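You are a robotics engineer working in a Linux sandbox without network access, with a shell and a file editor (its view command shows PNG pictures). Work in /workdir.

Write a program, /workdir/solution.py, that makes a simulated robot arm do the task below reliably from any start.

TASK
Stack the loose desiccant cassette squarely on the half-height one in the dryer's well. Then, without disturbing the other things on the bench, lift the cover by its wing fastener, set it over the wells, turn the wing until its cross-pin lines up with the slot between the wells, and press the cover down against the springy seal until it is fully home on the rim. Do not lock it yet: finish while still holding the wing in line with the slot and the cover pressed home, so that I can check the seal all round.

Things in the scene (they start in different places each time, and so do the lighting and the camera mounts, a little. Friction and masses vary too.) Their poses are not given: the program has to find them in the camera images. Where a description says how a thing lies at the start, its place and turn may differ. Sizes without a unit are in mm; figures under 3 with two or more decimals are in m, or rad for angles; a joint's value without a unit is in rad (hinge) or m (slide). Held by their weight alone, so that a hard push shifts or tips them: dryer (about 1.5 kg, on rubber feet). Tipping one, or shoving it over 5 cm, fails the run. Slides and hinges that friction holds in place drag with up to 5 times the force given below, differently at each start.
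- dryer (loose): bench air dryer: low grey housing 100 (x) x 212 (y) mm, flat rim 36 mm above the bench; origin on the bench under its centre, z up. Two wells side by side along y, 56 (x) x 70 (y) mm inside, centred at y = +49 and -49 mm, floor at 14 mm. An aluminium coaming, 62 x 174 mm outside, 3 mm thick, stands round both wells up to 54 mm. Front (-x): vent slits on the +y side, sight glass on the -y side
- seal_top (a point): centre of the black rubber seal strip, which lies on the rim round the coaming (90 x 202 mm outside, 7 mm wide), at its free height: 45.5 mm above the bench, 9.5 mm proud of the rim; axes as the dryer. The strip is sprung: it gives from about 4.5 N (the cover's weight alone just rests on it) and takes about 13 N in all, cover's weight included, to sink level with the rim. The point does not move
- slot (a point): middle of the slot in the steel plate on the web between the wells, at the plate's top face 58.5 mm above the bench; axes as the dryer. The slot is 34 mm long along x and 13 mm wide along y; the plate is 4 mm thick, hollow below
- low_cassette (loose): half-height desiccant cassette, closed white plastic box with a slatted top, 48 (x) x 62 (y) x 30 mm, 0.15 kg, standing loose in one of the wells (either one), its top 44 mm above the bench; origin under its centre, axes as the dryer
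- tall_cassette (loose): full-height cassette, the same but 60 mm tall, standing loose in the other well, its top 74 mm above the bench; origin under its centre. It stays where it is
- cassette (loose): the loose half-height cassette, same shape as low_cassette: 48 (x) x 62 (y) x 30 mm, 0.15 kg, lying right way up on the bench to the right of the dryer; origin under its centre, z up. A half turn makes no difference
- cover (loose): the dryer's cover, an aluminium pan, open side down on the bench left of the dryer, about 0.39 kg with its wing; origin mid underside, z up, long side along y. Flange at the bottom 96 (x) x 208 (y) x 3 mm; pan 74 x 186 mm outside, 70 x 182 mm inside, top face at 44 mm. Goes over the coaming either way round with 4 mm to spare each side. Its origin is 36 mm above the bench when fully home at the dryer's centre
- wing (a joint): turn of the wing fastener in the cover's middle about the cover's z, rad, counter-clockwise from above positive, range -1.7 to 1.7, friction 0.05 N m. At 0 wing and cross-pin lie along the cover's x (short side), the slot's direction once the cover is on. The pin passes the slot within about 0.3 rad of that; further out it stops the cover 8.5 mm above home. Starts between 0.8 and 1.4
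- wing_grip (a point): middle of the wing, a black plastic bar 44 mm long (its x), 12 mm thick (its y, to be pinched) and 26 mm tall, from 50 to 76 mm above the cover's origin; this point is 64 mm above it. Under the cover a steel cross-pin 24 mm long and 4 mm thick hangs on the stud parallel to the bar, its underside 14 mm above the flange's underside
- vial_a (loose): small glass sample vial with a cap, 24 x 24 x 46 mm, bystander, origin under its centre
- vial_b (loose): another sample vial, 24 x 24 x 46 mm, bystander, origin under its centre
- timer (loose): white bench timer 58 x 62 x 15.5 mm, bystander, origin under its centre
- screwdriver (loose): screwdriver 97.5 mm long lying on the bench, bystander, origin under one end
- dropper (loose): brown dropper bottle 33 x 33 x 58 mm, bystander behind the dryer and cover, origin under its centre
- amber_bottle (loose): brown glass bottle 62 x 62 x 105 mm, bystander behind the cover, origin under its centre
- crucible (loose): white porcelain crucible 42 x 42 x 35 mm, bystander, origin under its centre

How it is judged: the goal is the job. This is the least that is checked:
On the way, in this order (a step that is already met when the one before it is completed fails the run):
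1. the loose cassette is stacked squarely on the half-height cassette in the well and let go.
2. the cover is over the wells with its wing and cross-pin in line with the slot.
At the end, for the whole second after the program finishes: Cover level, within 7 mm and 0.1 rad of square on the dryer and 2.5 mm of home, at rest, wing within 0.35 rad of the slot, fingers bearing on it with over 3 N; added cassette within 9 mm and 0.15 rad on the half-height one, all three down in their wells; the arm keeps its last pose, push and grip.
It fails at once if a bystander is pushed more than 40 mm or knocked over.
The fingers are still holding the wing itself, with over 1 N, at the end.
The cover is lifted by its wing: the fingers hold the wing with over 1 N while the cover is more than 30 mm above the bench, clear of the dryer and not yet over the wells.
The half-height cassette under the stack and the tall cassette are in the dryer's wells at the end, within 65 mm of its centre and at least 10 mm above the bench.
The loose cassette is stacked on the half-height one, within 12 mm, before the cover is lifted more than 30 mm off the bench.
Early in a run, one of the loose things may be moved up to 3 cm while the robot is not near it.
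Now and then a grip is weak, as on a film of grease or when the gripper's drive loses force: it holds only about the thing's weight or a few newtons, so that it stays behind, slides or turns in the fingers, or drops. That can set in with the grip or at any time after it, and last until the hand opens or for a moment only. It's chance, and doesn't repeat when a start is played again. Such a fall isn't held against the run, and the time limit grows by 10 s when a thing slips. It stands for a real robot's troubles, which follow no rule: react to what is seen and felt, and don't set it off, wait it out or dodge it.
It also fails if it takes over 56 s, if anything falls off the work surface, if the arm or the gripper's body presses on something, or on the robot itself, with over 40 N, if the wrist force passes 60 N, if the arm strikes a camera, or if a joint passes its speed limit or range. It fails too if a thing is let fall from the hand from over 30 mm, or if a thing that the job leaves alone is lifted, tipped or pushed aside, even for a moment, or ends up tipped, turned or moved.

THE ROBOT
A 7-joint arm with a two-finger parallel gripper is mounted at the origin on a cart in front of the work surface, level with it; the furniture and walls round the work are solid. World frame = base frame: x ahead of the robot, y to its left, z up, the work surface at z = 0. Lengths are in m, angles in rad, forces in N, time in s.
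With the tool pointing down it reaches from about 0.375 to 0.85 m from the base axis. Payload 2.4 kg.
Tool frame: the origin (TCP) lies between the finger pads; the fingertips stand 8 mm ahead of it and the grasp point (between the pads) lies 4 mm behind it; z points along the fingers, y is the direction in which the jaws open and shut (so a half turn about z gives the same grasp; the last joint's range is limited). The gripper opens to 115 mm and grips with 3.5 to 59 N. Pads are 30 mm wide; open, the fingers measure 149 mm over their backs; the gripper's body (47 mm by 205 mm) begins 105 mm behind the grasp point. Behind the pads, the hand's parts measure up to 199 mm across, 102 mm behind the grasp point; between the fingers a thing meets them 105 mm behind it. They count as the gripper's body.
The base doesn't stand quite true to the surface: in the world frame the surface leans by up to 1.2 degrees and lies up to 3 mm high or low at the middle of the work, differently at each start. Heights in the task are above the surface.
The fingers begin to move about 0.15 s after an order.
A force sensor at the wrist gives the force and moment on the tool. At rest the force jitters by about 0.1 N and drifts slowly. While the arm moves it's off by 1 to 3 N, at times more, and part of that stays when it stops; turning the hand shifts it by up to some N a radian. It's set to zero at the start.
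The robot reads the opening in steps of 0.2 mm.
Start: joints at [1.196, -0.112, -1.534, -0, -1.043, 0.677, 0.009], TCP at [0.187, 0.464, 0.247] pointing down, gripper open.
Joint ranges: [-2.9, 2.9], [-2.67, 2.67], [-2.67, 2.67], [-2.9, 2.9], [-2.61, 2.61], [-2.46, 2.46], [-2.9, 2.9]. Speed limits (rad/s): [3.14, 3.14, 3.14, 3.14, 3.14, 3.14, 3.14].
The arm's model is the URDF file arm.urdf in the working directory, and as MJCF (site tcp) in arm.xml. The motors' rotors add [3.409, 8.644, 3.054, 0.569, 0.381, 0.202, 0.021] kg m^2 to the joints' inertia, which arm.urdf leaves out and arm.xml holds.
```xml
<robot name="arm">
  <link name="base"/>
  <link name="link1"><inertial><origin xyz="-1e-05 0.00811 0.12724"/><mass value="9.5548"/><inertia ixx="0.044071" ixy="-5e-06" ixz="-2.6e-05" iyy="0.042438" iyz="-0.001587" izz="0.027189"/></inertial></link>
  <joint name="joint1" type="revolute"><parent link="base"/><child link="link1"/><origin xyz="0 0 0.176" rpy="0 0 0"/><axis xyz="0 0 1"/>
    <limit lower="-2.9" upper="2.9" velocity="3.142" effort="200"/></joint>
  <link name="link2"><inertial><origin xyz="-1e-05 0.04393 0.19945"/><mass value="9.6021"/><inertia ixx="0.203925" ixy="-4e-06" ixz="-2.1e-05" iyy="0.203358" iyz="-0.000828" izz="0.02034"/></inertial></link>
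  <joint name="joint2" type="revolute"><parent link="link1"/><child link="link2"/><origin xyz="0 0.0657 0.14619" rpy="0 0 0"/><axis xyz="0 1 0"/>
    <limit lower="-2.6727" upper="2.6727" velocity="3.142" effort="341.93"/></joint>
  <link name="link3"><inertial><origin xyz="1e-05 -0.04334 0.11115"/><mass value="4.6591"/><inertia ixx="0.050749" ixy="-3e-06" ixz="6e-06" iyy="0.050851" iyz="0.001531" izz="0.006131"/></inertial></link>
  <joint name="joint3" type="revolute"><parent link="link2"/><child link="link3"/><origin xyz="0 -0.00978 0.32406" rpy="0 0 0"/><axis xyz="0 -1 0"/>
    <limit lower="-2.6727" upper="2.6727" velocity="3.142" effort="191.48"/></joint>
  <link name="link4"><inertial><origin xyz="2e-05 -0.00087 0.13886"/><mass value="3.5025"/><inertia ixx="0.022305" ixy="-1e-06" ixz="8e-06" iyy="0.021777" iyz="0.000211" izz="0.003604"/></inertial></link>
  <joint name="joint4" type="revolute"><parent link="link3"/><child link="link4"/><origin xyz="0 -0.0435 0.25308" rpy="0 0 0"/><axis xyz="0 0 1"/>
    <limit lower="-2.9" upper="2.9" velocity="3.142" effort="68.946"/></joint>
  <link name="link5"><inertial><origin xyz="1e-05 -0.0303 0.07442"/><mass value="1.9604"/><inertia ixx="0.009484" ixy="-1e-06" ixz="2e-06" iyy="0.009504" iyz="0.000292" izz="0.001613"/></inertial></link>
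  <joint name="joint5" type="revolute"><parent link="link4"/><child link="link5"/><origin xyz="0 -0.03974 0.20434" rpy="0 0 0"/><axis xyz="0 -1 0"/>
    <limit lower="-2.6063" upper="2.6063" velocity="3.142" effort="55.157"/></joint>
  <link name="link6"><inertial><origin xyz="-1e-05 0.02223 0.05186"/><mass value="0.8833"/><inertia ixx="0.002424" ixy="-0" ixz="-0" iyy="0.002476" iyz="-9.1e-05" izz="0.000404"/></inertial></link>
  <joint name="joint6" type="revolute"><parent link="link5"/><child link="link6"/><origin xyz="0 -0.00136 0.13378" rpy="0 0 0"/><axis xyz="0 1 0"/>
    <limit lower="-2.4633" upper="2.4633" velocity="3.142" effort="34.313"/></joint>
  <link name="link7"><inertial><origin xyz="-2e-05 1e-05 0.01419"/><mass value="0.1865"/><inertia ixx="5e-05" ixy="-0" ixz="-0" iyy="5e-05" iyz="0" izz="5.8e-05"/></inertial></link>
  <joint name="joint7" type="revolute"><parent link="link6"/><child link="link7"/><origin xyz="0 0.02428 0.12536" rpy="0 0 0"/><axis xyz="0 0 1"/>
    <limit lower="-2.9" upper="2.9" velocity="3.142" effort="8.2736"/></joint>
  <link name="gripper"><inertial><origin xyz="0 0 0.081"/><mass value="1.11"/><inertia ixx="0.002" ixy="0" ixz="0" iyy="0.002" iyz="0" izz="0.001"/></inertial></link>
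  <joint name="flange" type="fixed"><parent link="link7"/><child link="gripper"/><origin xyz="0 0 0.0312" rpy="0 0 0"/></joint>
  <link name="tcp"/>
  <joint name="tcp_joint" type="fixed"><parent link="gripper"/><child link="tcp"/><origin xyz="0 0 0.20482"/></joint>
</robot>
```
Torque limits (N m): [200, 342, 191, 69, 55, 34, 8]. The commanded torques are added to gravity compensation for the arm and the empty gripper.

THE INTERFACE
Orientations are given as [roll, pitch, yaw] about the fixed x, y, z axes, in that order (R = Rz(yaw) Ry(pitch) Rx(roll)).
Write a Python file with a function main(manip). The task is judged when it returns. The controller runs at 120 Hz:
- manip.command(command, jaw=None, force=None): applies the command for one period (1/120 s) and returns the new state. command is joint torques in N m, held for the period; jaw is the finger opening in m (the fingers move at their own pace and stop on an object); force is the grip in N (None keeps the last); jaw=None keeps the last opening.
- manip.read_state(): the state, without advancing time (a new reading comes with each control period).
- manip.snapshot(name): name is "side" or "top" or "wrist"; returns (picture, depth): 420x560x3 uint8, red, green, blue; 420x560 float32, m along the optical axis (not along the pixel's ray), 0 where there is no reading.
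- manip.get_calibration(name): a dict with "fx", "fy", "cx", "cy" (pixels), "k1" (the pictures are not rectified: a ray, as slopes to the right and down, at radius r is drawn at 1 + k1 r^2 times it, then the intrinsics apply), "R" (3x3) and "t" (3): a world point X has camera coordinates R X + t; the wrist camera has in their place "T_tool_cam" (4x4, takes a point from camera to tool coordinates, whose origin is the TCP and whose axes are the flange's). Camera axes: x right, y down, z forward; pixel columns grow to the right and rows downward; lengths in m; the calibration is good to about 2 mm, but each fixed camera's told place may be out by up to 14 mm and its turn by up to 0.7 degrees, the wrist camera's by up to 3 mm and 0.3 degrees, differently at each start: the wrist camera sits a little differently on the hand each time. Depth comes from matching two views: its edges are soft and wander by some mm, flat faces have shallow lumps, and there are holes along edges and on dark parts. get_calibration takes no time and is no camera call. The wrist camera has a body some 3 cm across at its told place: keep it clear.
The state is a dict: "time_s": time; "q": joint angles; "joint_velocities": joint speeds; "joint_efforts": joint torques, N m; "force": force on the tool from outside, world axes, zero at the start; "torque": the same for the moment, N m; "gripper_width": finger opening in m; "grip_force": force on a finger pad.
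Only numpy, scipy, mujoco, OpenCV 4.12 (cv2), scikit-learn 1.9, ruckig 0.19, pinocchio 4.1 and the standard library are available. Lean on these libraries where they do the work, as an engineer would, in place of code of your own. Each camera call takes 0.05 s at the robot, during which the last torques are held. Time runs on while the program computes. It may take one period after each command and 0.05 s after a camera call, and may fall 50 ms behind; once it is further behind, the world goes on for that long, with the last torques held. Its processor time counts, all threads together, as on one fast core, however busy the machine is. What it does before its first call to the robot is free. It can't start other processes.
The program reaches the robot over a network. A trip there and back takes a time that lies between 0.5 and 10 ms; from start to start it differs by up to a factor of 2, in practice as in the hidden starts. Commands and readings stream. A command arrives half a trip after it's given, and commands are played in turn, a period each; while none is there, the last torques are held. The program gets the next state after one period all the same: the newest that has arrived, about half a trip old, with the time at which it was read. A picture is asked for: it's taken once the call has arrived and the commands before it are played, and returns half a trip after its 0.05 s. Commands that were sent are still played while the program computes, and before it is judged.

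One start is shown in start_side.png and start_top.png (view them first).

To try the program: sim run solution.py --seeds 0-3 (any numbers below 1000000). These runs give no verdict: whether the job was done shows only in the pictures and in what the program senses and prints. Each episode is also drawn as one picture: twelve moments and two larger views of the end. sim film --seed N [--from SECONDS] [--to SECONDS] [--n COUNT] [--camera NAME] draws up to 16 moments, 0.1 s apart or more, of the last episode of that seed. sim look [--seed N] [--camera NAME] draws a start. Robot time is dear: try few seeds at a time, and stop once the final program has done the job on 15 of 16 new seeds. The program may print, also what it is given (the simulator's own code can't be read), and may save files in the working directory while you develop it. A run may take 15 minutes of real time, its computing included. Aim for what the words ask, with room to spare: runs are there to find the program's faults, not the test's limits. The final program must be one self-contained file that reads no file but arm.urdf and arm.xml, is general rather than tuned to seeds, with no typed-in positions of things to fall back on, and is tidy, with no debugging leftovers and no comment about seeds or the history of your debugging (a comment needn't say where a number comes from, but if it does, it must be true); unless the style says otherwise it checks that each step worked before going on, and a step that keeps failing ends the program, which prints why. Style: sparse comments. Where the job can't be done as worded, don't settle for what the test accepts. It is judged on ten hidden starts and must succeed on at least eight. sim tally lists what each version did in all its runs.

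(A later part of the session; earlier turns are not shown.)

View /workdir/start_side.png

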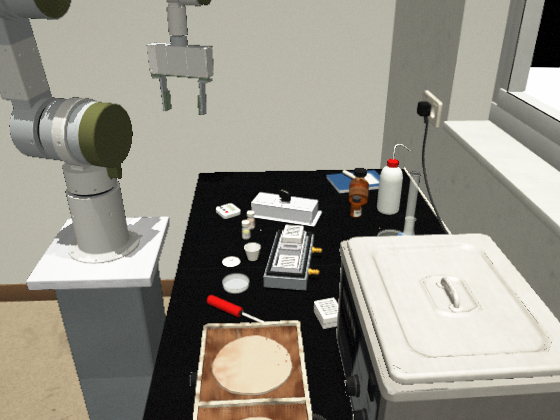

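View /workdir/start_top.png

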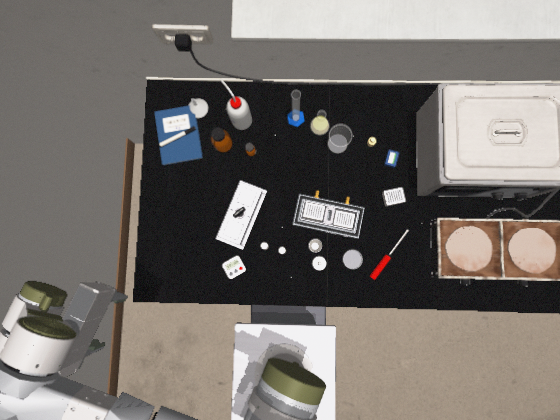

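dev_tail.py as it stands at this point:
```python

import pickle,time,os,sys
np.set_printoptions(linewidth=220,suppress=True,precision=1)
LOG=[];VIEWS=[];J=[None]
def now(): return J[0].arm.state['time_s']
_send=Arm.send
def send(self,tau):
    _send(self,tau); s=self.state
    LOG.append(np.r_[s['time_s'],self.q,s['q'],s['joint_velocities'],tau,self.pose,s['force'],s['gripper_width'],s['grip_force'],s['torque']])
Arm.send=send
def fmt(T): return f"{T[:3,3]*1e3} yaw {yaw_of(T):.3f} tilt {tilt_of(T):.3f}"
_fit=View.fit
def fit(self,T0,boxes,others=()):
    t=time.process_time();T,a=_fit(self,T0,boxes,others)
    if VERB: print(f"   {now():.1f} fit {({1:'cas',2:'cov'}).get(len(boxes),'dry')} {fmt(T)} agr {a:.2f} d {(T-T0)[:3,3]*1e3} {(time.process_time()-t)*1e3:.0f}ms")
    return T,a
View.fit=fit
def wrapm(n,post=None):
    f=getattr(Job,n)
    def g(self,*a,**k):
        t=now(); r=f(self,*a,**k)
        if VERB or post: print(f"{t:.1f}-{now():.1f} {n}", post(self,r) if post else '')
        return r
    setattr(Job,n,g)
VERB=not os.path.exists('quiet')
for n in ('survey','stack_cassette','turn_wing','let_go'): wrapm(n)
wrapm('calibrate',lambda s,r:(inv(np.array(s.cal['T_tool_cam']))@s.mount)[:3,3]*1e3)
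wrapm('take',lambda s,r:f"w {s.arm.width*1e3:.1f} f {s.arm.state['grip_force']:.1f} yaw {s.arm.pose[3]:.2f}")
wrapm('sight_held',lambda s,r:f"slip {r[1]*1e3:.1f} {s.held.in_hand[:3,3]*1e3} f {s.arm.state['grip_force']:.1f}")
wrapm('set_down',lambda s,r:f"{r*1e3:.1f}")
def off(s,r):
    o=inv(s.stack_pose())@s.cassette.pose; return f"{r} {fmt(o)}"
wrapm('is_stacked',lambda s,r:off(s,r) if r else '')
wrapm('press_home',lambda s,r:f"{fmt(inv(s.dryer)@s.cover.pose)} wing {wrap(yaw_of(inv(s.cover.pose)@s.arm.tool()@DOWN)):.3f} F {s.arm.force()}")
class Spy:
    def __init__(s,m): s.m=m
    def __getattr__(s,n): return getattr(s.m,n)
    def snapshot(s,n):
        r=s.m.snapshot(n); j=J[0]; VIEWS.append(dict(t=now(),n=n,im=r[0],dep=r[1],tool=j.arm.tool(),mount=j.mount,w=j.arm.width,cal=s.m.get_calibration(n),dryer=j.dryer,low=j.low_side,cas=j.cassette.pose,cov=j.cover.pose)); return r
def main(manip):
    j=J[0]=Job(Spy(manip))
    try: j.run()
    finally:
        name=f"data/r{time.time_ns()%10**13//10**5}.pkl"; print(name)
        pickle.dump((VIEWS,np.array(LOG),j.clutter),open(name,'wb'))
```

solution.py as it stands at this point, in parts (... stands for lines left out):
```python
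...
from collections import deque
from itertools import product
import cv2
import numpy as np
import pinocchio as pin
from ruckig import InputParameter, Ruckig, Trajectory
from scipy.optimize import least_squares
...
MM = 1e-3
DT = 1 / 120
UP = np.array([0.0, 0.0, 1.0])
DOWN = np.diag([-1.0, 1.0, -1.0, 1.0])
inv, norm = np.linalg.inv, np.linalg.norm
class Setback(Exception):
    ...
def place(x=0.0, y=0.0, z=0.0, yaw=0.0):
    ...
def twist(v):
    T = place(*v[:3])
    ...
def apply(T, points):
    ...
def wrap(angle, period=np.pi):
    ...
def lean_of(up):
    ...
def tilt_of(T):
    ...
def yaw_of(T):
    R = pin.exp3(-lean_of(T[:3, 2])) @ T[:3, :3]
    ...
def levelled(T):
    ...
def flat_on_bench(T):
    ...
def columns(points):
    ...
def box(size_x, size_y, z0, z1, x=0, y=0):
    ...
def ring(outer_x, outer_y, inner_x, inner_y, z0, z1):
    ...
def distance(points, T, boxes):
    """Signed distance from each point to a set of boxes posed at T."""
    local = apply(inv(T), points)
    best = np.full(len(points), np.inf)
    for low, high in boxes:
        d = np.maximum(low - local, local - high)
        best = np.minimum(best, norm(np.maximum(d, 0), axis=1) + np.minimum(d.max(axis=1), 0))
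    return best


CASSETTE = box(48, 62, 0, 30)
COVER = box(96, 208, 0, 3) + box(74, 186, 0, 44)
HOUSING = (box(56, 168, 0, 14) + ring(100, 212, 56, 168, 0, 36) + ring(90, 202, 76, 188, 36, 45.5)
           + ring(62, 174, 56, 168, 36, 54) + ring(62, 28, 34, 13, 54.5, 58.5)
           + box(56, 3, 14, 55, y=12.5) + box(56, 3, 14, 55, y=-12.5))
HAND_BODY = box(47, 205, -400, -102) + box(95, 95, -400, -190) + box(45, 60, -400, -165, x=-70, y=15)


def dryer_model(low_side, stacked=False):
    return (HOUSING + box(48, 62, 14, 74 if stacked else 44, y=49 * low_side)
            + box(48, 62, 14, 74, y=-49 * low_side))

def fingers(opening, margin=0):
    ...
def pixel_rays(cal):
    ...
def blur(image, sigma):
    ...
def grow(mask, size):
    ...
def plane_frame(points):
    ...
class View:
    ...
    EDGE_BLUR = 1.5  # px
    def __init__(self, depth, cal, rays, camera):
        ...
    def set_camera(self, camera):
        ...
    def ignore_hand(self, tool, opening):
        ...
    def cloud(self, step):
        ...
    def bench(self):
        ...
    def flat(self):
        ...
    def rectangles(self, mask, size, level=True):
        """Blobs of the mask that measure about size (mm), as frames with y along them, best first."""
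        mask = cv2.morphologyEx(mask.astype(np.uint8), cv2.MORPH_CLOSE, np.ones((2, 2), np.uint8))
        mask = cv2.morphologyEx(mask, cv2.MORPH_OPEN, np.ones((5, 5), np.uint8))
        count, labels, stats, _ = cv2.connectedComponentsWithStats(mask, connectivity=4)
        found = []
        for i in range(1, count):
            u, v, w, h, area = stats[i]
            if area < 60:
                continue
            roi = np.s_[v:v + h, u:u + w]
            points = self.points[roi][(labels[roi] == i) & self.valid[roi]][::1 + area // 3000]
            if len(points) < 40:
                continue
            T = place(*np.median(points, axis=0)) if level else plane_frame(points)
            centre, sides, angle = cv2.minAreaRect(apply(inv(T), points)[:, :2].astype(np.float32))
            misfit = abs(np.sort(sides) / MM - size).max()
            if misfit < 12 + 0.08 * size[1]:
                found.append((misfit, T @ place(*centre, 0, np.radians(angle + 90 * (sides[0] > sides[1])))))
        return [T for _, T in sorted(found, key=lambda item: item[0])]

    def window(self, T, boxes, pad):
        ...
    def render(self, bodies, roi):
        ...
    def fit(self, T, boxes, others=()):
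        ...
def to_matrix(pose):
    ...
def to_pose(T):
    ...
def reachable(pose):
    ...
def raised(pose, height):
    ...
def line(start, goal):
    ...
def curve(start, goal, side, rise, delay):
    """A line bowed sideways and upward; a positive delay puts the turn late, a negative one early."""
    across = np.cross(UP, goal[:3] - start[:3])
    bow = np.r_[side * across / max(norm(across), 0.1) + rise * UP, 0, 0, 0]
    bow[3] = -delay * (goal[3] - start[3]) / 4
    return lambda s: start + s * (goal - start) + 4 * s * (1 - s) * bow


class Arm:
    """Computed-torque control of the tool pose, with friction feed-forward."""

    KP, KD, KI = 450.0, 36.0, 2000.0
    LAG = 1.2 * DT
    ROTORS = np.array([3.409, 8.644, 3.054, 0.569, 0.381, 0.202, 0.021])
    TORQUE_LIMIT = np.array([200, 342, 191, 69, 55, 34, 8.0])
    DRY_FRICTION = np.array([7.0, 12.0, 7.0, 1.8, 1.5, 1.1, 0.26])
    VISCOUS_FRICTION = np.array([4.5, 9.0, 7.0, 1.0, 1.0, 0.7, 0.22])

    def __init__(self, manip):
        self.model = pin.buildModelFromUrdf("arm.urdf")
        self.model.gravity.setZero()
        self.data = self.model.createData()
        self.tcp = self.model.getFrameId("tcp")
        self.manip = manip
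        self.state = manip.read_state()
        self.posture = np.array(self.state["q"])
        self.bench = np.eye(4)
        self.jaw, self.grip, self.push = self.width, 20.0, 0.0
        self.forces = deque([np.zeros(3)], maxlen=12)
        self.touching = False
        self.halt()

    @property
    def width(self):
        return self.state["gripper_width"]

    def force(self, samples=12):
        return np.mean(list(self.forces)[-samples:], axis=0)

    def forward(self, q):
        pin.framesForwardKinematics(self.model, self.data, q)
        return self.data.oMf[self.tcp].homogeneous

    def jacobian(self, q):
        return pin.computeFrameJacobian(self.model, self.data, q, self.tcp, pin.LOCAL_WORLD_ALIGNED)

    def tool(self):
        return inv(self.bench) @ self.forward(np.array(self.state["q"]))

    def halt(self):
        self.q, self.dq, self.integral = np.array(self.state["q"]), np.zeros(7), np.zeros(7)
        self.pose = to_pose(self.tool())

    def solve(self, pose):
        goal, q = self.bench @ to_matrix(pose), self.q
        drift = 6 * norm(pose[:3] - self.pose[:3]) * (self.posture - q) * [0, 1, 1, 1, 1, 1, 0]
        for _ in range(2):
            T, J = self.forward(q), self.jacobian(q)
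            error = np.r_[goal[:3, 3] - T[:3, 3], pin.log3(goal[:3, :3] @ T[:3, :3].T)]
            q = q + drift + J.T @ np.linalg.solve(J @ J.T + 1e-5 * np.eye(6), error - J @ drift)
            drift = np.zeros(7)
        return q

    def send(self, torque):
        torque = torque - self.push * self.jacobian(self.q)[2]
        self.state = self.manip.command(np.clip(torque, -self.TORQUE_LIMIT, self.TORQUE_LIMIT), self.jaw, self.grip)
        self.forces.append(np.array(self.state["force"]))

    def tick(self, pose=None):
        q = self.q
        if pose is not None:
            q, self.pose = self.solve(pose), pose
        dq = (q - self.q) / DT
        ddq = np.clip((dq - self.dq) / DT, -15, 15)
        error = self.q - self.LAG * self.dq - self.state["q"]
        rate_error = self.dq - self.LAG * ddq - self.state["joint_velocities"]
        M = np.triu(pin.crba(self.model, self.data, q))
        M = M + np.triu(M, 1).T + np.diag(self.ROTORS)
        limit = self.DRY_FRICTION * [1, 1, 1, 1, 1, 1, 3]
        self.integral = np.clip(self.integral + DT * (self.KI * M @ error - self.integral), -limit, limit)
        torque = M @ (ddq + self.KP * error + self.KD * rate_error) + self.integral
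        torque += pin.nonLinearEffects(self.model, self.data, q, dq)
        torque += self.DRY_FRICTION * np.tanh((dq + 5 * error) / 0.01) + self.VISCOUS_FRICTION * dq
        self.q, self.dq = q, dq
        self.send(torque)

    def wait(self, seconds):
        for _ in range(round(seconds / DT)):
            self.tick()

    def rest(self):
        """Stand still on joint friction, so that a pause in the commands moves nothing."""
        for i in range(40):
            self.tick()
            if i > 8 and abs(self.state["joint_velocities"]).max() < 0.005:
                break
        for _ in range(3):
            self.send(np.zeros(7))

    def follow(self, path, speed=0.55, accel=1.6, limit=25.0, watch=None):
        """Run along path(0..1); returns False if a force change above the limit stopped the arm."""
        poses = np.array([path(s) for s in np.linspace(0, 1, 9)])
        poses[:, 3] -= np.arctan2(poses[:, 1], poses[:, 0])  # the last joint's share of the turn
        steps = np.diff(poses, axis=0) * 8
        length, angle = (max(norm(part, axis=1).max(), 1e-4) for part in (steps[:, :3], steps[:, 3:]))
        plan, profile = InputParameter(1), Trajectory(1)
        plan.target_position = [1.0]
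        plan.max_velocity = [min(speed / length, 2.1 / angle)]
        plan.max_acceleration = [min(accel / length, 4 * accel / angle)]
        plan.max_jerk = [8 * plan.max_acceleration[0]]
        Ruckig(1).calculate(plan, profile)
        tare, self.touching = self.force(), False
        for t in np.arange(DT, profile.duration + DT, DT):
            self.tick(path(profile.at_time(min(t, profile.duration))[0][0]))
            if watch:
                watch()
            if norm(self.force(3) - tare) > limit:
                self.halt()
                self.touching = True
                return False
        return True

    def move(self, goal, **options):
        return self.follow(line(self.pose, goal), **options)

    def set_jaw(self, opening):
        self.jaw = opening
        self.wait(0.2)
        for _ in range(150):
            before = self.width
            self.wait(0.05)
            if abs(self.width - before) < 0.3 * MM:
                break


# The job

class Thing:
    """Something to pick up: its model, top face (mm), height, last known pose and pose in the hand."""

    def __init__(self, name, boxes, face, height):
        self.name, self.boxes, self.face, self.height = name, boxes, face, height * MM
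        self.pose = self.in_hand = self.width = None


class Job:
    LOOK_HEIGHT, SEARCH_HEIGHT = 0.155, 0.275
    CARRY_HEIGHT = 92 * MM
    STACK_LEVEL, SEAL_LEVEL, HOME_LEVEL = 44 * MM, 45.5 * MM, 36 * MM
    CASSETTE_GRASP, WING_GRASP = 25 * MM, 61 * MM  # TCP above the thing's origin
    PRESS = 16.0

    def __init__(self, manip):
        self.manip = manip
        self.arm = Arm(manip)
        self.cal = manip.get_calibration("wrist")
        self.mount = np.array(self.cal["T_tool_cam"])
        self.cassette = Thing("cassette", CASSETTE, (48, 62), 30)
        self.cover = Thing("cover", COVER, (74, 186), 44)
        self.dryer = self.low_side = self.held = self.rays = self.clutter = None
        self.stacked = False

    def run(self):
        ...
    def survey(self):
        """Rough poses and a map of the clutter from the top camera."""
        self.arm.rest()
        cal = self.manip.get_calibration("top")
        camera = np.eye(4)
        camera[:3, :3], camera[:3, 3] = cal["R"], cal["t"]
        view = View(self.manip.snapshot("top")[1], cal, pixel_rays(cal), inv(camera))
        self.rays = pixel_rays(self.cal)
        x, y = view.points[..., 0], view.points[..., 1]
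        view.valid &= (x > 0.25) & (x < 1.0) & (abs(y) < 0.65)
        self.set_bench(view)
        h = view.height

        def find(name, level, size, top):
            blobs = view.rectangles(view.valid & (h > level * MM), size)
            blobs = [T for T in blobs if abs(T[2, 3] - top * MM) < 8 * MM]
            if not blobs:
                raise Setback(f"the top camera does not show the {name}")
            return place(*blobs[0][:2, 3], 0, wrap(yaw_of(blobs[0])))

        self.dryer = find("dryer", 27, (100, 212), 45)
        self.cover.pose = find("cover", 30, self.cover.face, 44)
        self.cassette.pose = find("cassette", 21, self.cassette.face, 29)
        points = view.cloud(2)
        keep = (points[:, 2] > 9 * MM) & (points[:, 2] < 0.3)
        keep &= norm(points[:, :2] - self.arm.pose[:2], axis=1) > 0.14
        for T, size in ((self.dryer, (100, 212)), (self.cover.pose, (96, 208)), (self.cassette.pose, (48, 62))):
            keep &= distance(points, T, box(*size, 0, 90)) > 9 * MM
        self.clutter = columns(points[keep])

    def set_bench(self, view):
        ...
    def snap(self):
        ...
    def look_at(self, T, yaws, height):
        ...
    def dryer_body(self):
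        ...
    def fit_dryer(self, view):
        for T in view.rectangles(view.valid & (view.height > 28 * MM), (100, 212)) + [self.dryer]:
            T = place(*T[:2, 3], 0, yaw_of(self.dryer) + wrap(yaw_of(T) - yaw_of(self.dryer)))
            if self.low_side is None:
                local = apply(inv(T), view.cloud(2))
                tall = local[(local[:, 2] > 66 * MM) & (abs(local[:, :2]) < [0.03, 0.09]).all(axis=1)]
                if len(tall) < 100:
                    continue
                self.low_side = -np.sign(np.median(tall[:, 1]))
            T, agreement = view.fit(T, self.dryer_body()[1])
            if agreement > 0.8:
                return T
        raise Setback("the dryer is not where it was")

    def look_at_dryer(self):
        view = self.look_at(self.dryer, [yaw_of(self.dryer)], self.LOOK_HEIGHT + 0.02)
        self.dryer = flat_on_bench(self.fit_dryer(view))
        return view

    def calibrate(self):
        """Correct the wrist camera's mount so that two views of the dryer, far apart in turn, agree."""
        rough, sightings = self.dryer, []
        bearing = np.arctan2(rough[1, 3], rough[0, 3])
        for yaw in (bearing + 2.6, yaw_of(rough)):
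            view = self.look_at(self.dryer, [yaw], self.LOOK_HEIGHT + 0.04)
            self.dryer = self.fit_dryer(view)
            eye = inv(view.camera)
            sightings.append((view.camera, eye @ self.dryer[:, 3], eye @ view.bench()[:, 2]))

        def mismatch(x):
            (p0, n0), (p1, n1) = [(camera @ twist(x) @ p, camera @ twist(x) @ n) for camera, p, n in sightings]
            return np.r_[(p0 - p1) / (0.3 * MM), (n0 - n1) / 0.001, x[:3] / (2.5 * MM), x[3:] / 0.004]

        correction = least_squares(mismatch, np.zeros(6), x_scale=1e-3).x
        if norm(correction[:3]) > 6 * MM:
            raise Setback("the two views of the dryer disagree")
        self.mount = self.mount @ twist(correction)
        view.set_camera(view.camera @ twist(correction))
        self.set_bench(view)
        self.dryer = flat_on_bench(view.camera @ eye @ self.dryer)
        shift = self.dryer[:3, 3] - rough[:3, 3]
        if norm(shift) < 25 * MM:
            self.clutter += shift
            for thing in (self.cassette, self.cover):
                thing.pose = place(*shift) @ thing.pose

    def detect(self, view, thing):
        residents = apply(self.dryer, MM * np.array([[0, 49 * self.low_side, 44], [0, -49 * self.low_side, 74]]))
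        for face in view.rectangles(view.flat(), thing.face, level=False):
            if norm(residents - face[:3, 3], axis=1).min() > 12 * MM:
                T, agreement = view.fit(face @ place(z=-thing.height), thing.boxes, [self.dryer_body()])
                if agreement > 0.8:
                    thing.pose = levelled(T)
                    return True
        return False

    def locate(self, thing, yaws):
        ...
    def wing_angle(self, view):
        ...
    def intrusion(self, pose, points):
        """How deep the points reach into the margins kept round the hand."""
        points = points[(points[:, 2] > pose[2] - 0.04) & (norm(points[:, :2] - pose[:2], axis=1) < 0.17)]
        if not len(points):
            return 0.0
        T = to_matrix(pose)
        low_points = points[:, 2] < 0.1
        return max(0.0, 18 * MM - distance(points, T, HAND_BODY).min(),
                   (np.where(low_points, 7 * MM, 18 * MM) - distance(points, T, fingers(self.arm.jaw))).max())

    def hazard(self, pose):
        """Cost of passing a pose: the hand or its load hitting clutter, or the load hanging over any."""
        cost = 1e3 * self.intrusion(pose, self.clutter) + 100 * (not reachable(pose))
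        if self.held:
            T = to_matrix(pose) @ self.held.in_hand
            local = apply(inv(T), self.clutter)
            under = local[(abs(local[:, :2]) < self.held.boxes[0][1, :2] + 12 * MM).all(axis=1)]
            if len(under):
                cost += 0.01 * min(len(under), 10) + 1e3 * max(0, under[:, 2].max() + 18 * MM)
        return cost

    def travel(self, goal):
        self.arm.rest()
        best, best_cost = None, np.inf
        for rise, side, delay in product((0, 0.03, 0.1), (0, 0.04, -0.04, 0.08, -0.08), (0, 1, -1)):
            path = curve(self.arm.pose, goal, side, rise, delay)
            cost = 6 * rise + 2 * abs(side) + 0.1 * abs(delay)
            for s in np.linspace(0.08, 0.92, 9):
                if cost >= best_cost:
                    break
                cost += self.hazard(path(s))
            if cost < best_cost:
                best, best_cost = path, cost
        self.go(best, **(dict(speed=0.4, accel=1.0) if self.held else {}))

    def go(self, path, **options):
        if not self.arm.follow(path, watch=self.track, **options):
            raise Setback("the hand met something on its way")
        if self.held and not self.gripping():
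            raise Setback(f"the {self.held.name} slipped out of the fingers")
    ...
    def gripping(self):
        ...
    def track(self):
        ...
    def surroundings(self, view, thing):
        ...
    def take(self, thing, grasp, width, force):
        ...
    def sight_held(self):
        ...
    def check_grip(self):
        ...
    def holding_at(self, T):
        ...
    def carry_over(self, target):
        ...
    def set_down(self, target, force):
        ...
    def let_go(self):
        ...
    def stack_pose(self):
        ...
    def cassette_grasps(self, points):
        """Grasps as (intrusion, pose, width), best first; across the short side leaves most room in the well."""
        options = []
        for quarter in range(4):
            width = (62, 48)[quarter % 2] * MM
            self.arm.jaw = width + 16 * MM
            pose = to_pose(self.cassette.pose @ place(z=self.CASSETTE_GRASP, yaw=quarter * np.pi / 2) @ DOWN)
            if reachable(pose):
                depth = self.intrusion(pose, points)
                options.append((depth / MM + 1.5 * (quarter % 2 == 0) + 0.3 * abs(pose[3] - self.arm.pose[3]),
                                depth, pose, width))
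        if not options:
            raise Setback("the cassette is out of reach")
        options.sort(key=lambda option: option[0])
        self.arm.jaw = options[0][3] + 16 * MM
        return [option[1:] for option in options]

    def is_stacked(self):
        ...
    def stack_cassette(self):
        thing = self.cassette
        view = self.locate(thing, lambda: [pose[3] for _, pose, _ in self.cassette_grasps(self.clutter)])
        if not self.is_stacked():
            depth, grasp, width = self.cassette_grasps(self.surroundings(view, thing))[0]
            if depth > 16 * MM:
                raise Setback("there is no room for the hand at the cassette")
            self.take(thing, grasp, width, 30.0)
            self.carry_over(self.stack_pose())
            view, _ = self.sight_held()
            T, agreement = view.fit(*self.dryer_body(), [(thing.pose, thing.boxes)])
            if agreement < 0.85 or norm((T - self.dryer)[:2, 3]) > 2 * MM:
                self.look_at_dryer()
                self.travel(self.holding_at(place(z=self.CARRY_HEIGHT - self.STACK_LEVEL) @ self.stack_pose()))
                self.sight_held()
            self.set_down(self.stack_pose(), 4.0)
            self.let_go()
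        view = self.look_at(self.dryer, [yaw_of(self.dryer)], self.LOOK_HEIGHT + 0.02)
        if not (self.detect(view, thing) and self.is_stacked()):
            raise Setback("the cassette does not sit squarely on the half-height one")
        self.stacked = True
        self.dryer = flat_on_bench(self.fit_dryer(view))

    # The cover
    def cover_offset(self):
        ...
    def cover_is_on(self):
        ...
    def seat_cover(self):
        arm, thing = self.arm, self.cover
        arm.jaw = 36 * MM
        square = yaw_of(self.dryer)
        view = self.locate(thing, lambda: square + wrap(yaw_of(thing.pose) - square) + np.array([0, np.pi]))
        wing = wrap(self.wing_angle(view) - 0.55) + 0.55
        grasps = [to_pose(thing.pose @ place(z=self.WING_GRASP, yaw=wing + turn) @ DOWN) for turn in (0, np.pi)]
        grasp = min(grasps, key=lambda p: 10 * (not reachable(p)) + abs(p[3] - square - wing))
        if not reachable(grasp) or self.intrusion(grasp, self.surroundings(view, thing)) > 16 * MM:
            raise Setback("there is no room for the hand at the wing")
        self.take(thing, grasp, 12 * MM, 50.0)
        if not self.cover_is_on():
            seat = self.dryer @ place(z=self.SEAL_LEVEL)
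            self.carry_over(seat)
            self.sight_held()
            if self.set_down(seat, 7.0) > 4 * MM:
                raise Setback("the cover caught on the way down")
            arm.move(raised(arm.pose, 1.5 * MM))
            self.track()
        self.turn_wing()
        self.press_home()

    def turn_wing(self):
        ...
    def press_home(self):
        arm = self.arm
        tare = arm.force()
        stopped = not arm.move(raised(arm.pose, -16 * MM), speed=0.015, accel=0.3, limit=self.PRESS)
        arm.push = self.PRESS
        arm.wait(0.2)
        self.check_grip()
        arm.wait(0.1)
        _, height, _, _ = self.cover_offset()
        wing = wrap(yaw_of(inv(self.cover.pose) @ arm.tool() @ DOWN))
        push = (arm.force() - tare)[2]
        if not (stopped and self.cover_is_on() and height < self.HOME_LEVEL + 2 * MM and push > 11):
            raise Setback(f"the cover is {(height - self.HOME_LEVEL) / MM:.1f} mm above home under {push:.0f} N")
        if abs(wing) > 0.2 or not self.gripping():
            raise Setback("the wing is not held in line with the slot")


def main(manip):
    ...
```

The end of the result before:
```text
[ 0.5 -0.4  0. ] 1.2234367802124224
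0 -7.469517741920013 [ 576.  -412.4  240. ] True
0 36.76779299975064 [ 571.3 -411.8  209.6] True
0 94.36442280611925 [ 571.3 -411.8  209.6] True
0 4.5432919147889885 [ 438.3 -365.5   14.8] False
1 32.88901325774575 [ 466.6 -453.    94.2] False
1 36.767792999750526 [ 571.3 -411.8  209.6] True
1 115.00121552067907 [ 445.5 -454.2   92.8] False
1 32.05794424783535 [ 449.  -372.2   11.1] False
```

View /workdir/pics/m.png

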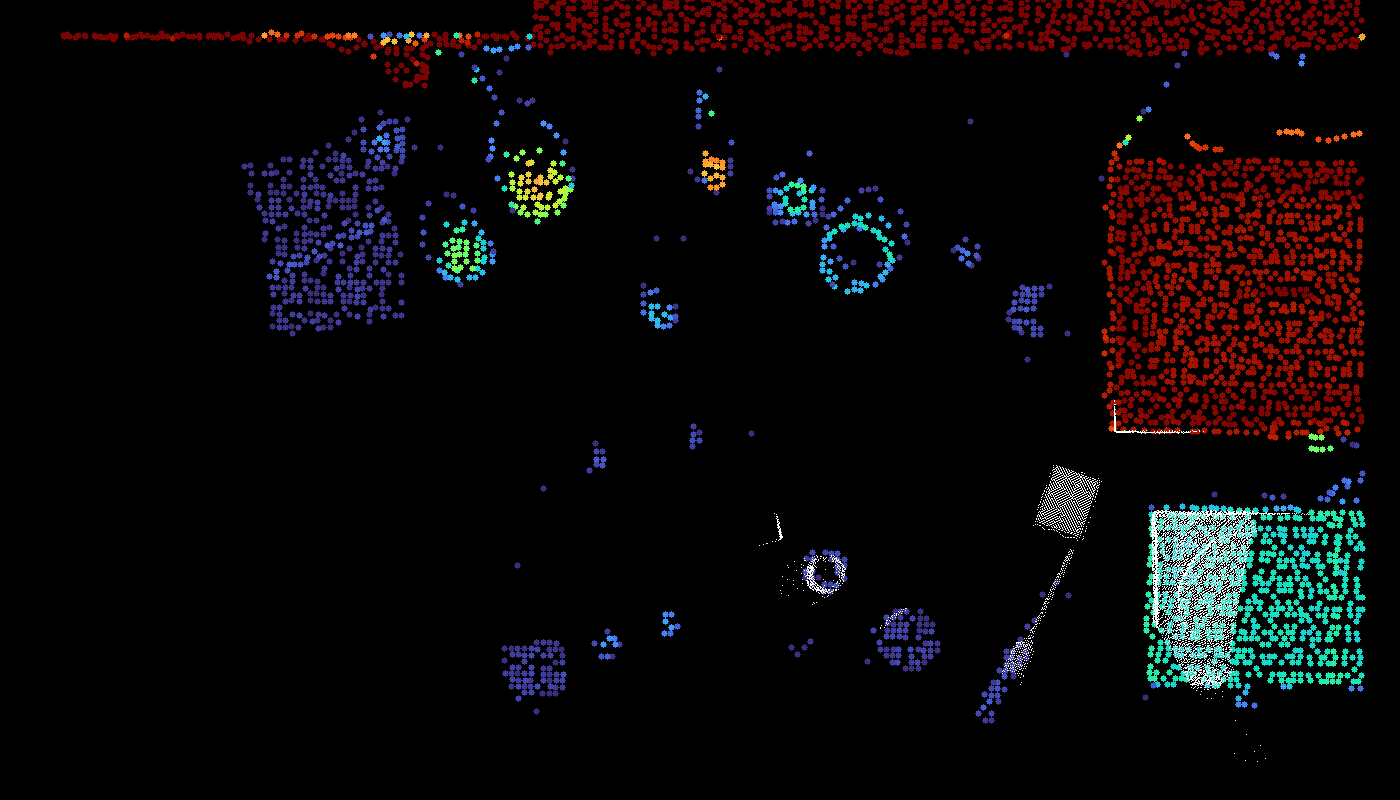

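```bash
cd /workdir; python - <<'E'
s=open('solution.py').read()
def rep(a,b):
    global s
    assert s.count(a)==1,(a,s.count(a)); s=s.replace(a,b)
rep("HAND_BODY = box(47, 205, -400, -102) + box(95, 95, -400, -190) + box(45, 60, -400, -165, x=-70, y=15)",
    "# Gripper body, wrist and wrist camera in the tool frame, drawn on upward to cover the way in\nHAND_BODY = box(47, 205, -400, -102) + box(90, 90, -400, -190) + box(32, 32, -400, -168, x=-74, y=20)")
rep("""            centre, sides, angle = cv2.minAreaRect(apply(inv(T), points)[:, :2].astype(np.float32))
""","""            outline = cv2.convexHull(apply(inv(T), points)[:, :2].astype(np.float32))
            centre, sides, angle = cv2.minAreaRect(outline)
""")
rep("if misfit < 12 + 0.08 * size[1]:","if misfit < 12 + 0.08 * size[1] and cv2.contourArea(outline) > 0.83 * sides[0] * sides[1]:")
rep("""            if norm(residents - face[:3, 3], axis=1).min() > 12 * MM:
""","""            if face[2, 3] > thing.height - 4 * MM and norm(residents - face[:3, 3], axis=1).min() > 12 * MM:
""")
rep("""                if agreement > 0.8:
                    thing.pose""","""                if agreement > 0.8 and T[2, 3] > -4 * MM:
                    thing.pose""")
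rep("0.155, 0.275","0.155, 0.29")
# clutter refresh
rep("""        cal = self.manip.get_calibration("top")
        camera = np.eye(4)
        camera[:3, :3], camera[:3, 3] = cal["R"], cal["t"]
        view = View(self.manip.snapshot("top")[1], cal, pixel_rays(cal), inv(camera))
        self.rays = pixel_rays(self.cal)
        x, y = view.points[..., 0], view.points[..., 1]
        view.valid &= (x > 0.25) & (x < 1.0) & (abs(y) < 0.65)
        self.set_bench(view)
""","""        view = self.snap_top()
        self.set_bench(view)
        self.top_camera = view.camera
""")
rep("""        \"\"\"Rough poses and a map of the clutter from the top camera.\"\"\"
        self.arm.rest()
""","""        \"\"\"Rough poses and a map of the clutter from the top camera.\"\"\"
""")
rep("""        points = view.cloud(2)
        keep = (points[:, 2] > 9 * MM) & (points[:, 2] < 0.3)
        keep &= norm(points[:, :2] - self.arm.pose[:2], axis=1) > 0.14
        for T, size in ((self.dryer, (100, 212)), (self.cover.pose, (96, 208)), (self.cassette.pose, (48, 62))):
            keep &= distance(points, T, box(*size, 0, 90)) > 9 * MM
        self.clutter = columns(points[keep])
""","""        view.valid &= (h < 0.3) & (norm(view.points[..., :2] - self.arm.pose[:2], axis=2) > 0.14)
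        self.add_clutter(view)

    def add_clutter(self, view):
        points = view.cloud(2)
        points = points[points[:, 2] > 9 * MM]
        for T, size in ((self.dryer, (100, 212)), (self.cover.pose, (96, 208)), (self.cassette.pose, (48, 62))):
            points = points[distance(points, T, box(*size, 0, 90)) > 12 * MM]
        self.clutter = columns(np.vstack([self.clutter, points]))

    def update_clutter(self):
        \"\"\"Add things that were moved since the survey, leaving out the arm.\"\"\"
        view = self.snap_top()
        view.valid &= ~grow(view.valid_depth_above(0.135), 7)
        self.add_clutter(view)

    def snap_top(self):
        self.arm.rest()
        view = View(self.manip.snapshot("top")[1], self.top_cal, self.top_rays, self.top_camera)
        x, y = view.points[..., 0], view.points[..., 1]
        view.valid &= (x > 0.25) & (x < 1.0) & (abs(y) < 0.65)
        return view
""".replace("view.valid_depth_above(0.135)","(view.depth > 0) & (view.height > 0.135)"))
rep("""        self.cal = manip.get_calibration("wrist")
        self.mount = np.array(self.cal["T_tool_cam"])
""","""        self.cal, self.top_cal = manip.get_calibration("wrist"), manip.get_calibration("top")
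        self.rays, self.top_rays = pixel_rays(self.cal), pixel_rays(self.top_cal)
        self.mount = np.array(self.cal["T_tool_cam"])
        self.top_camera = inv(np.vstack([np.c_[self.top_cal["R"], self.top_cal["t"]], [0, 0, 0, 1]]))
""")
rep("""        self.dryer = self.low_side = self.held = self.rays = self.clutter = None
""","""        self.dryer = self.low_side = self.held = self.cover_spot = None
        self.clutter = np.empty((0, 3))
""")
rep("""            self.clutter += shift
""","""            self.clutter += shift
            self.top_camera = place(*shift) @ self.top_camera
""")
rep("""        T = to_matrix(pose)
        low_points = points[:, 2] < 0.1
        return max(0.0, 18 * MM - distance(points, T, HAND_BODY).min(),
                   (np.where(low_points, 4 * MM, 18 * MM) - distance(points, T, fingers(self.arm.jaw))).max())
""".replace("4 * MM","7 * MM"),"""        if norm(pose[4:]) > 0.05:
            points = np.vstack([points, np.minimum(points, [np.inf, np.inf, pose[2] + 0.105])])
        T = to_matrix(pose)
        finger_margin = np.where(points[:, 2] < 0.1, 7 * MM, 18 * MM)
        return max(0.0, 18 * MM - distance(points, T, HAND_BODY).min(),
                   (finger_margin - distance(points, T, fingers(self.arm.jaw))).max())
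""")
rep("""    def travel(self, goal):
        self.arm.rest()
        best, best_cost = None, np.inf
        for rise, side, delay in product((0, 0.03, 0.1), (0, 0.04, -0.04, 0.08, -0.08), (0, 1, -1)):
            path = curve(self.arm.pose, goal, side, rise, delay)
            cost = 6 * rise + 2 * abs(side) + 0.1 * abs(delay)
            for s in np.linspace(0.08, 0.92, 9):
                if cost >= best_cost:
                    break
                cost += self.hazard(path(s))
            if cost < best_cost:
                best, best_cost = path, cost
        self.go(best, **(dict(speed=0.4, accel=1.0) if self.held else {}))
""","""    def route(self, start, goal):
        \"\"\"The least hazardous of a family of curves, or else up, across and down.\"\"\"
        high = [raised(pose, max(0, self.SEARCH_HEIGHT - pose[2])) for pose in (start, goal)]
        best = [line(start, high[0]), line(*high), line(high[1], goal)]
        best_cost = 8 + 3 * (self.hazard(start) + self.hazard(goal))
        for rise, side, delay in product((0, 0.03, 0.1), (0, 0.04, -0.04, 0.08, -0.08), (0, 1, -1)):
            path = curve(start, goal, side, rise, delay)
            cost = 6 * rise + 2 * abs(side) + 0.1 * abs(delay)
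            for s in np.linspace(0.06, 0.94, 12):
                if cost >= best_cost:
                    break
                cost += self.hazard(path(s))
            if cost < best_cost:
                best, best_cost = [path], cost
        return best

    def travel(self, goal):
        self.arm.rest()
        for path in self.route(self.arm.pose, goal):
            self.go(path, **(dict(speed=0.4, accel=1.0) if self.held else {}))
""")
rep("""        for quarter in range(4):
            width = (62, 48)[quarter % 2] * MM
            self.arm.jaw = width + 16 * MM
            pose = to_pose(self.cassette.pose @ place(z=self.CASSETTE_GRASP, yaw=quarter * np.pi / 2) @ DOWN)
            if reachable(pose):
                depth = self.intrusion(pose, points)
                options.append((depth / MM + 1.5 * (quarter % 2 == 0) + 0.3 * abs(pose[3] - self.arm.pose[3]),
                                depth, pose, width))
""","""        for quarter, pitch in product(range(4), (0, 0.2, -0.2)):
            width = (62, 48)[quarter % 2] * MM
            self.arm.jaw = width + 16 * MM
            grip = place(z=self.CASSETTE_GRASP + 8 * MM * abs(pitch), yaw=quarter * np.pi / 2)
            pose = to_pose(self.cassette.pose @ grip @ twist([0, 0, 0, 0, pitch, 0]) @ DOWN)
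            if reachable(pose):
                depth = self.intrusion(pose, points)
                awkward = 1.5 * (quarter % 2 == 0) + 20 * abs(pitch) + 0.3 * abs(pose[3] - self.arm.pose[3])
                options.append((depth / MM + awkward, depth, pose, width))
""")
rep("""        self.dryer = flat_on_bench(self.fit_dryer(view))

    # The cover""","""        self.dryer = flat_on_bench(self.fit_dryer(view))
        self.update_clutter()

    # The cover""")
rep("""        arm.jaw = 36 * MM
        square""","""        arm.jaw = 36 * MM
        if self.cover_spot is not None and self.cover_offset()[0] > 0.12:
            self.look_at_dryer()
        square""")
rep("""        wing = wrap(self.wing_angle(view) - 0.55) + 0.55
""","""        if self.cover_spot is None:
            self.cover_spot = thing.pose
        wing = wrap(self.wing_angle(view) - 0.55) + 0.55
""")
rep("""                raise Setback("the cover caught on the way down")""","""                self.carry_over(self.cover_spot)
                self.set_down(self.cover_spot, 5.0)
                raise Setback("the cover caught on the way down")""")
rep("self.HOME_LEVEL + 2 * MM","self.HOME_LEVEL + 2.5 * MM")
open('solution.py','w').write(s)
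d=open('dev_tail.py').read()
d=d.replace("    setattr(Job,n,g)","    g.__name__=n; setattr(Job,n,g)")
d=d.replace("""        if VERB or post: print(f"{t:.1f}-{now():.1f} {n}", post(self,r) if post else '')""","""        m=post(self,r) if post else ''
        if VERB or m: print(f"{t:.1f}-{now():.1f} {n}", m)""")
d=d.replace("""yaw {s.arm.pose[3]:.2f}\"""","""yaw {s.arm.pose[3]:.2f} lean {norm(s.arm.pose[4:]):.2f} at {s.arm.pose[:3]*1e3}\"""")
open('dev_tail.py','w').write(d)
E
cat > sweep.py <<'E'
import pickle,time,types
from solution import *
V,L,C=pickle.load(open('data/r36243197.pkl','rb'))
C=C[~((C[:,2]<.03)&(C[:,1]<-.28)&(C[:,0]<.5)&(C[:,1]>-.43))]
rng=np.random.default_rng(0); res=[]
for i in range(300):
    j=Job.__new__(Job); j.clutter=C; j.held=None; j.low_side=1; j.dryer=place(.6,-.05,0,rng.uniform(-.3,.3))
    j.arm=types.SimpleNamespace(pose=np.array([.55,-.06,.195,0,0,0]),jaw=.064)
    th=j.cassette=Thing('c',CASSETTE,(48,62),30); th.pose=place(rng.uniform(.41,.62),rng.uniform(-.385,-.28),0,rng.uniform(-1.57,1.57))
    tall=C[C[:,2]>.2]; dist=norm(tall[:,:2]-th.pose[:2,3],axis=1).min()
    worst=[0];segs=[];T=[]
    def travel(g):
        t=time.process_time(); r=j.route(j.arm.pose,g); T.append(time.process_time()-t); segs.append(len(r))
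        worst.append(max(j.intrusion(p(s),C) for p in r for s in np.linspace(0,1,40))); j.arm.pose=g
    j.travel=travel; j.snap=lambda:None
    j.look_at(th.pose,[p[3] for _,p,_ in j.cassette_grasps(C)],.155); z=j.arm.pose[2]
    d,g,w=j.cassette_grasps(C)[0]
    travel(to_pose(to_matrix(g)@place(z=-.04))); th.in_hand=inv(to_matrix(g))@th.pose; j.held=th; j.arm.pose=raised(g,.092)
    travel(j.holding_at(place(z=.048)@j.stack_pose()))
    res.append((dist*1e3,d*1e3,max(worst)*1e3,w*1e3,norm(g[4:]),z,max(segs),max(T),*th.pose[:2,3]))
r=np.array(res); np.set_printoptions(suppress=True,precision=2,linewidth=200)
for lo,hi in((0,50),(50,70),(70,90),(90,120),(120,300)):
    k=(r[:,0]>=lo)&(r[:,0]<hi); x=r[k]
    print(lo,hi,k.sum(),'grasp>16',(x[:,1]>16).mean().round(2),'>8',(x[:,1]>8).mean().round(2),'path>14',((x[:,2]>14)&(x[:,1]<16)).mean().round(2),'ygrip',(x[:,3]>50).mean().round(2),'tilt',(x[:,4]>.1).mean().round(2),'high',(x[:,5]>.2).mean().round(2),'3seg',(x[:,6]>1).mean().round(2),'t',x[:,7].max().round(2))
E
OMP_NUM_THREADS=1 python sweep.py
```

```text
0 50 21 grasp>16 0.29 >8 0.33 path>14 0.0 ygrip 0.57 tilt 1.0 high 0.0 3seg 0.0 t 0.17
50 70 35 grasp>16 0.0 >8 0.03 path>14 0.0 ygrip 0.4 tilt 0.94 high 0.0 3seg 0.0 t 0.07
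70 90 43 grasp>16 0.0 >8 0.0 path>14 0.0 ygrip 0.35 tilt 0.35 high 0.0 3seg 0.0 t 0.07
90 120 78 grasp>16 0.0 >8 0.0 path>14 0.0 ygrip 0.29 tilt 0.04 high 0.0 3seg 0.0 t 0.04
120 300 123 grasp>16 0.0 >8 0.0 path>14 0.0 ygrip 0.0 tilt 0.0 high 0.0 3seg 0.0 t 0.02
```

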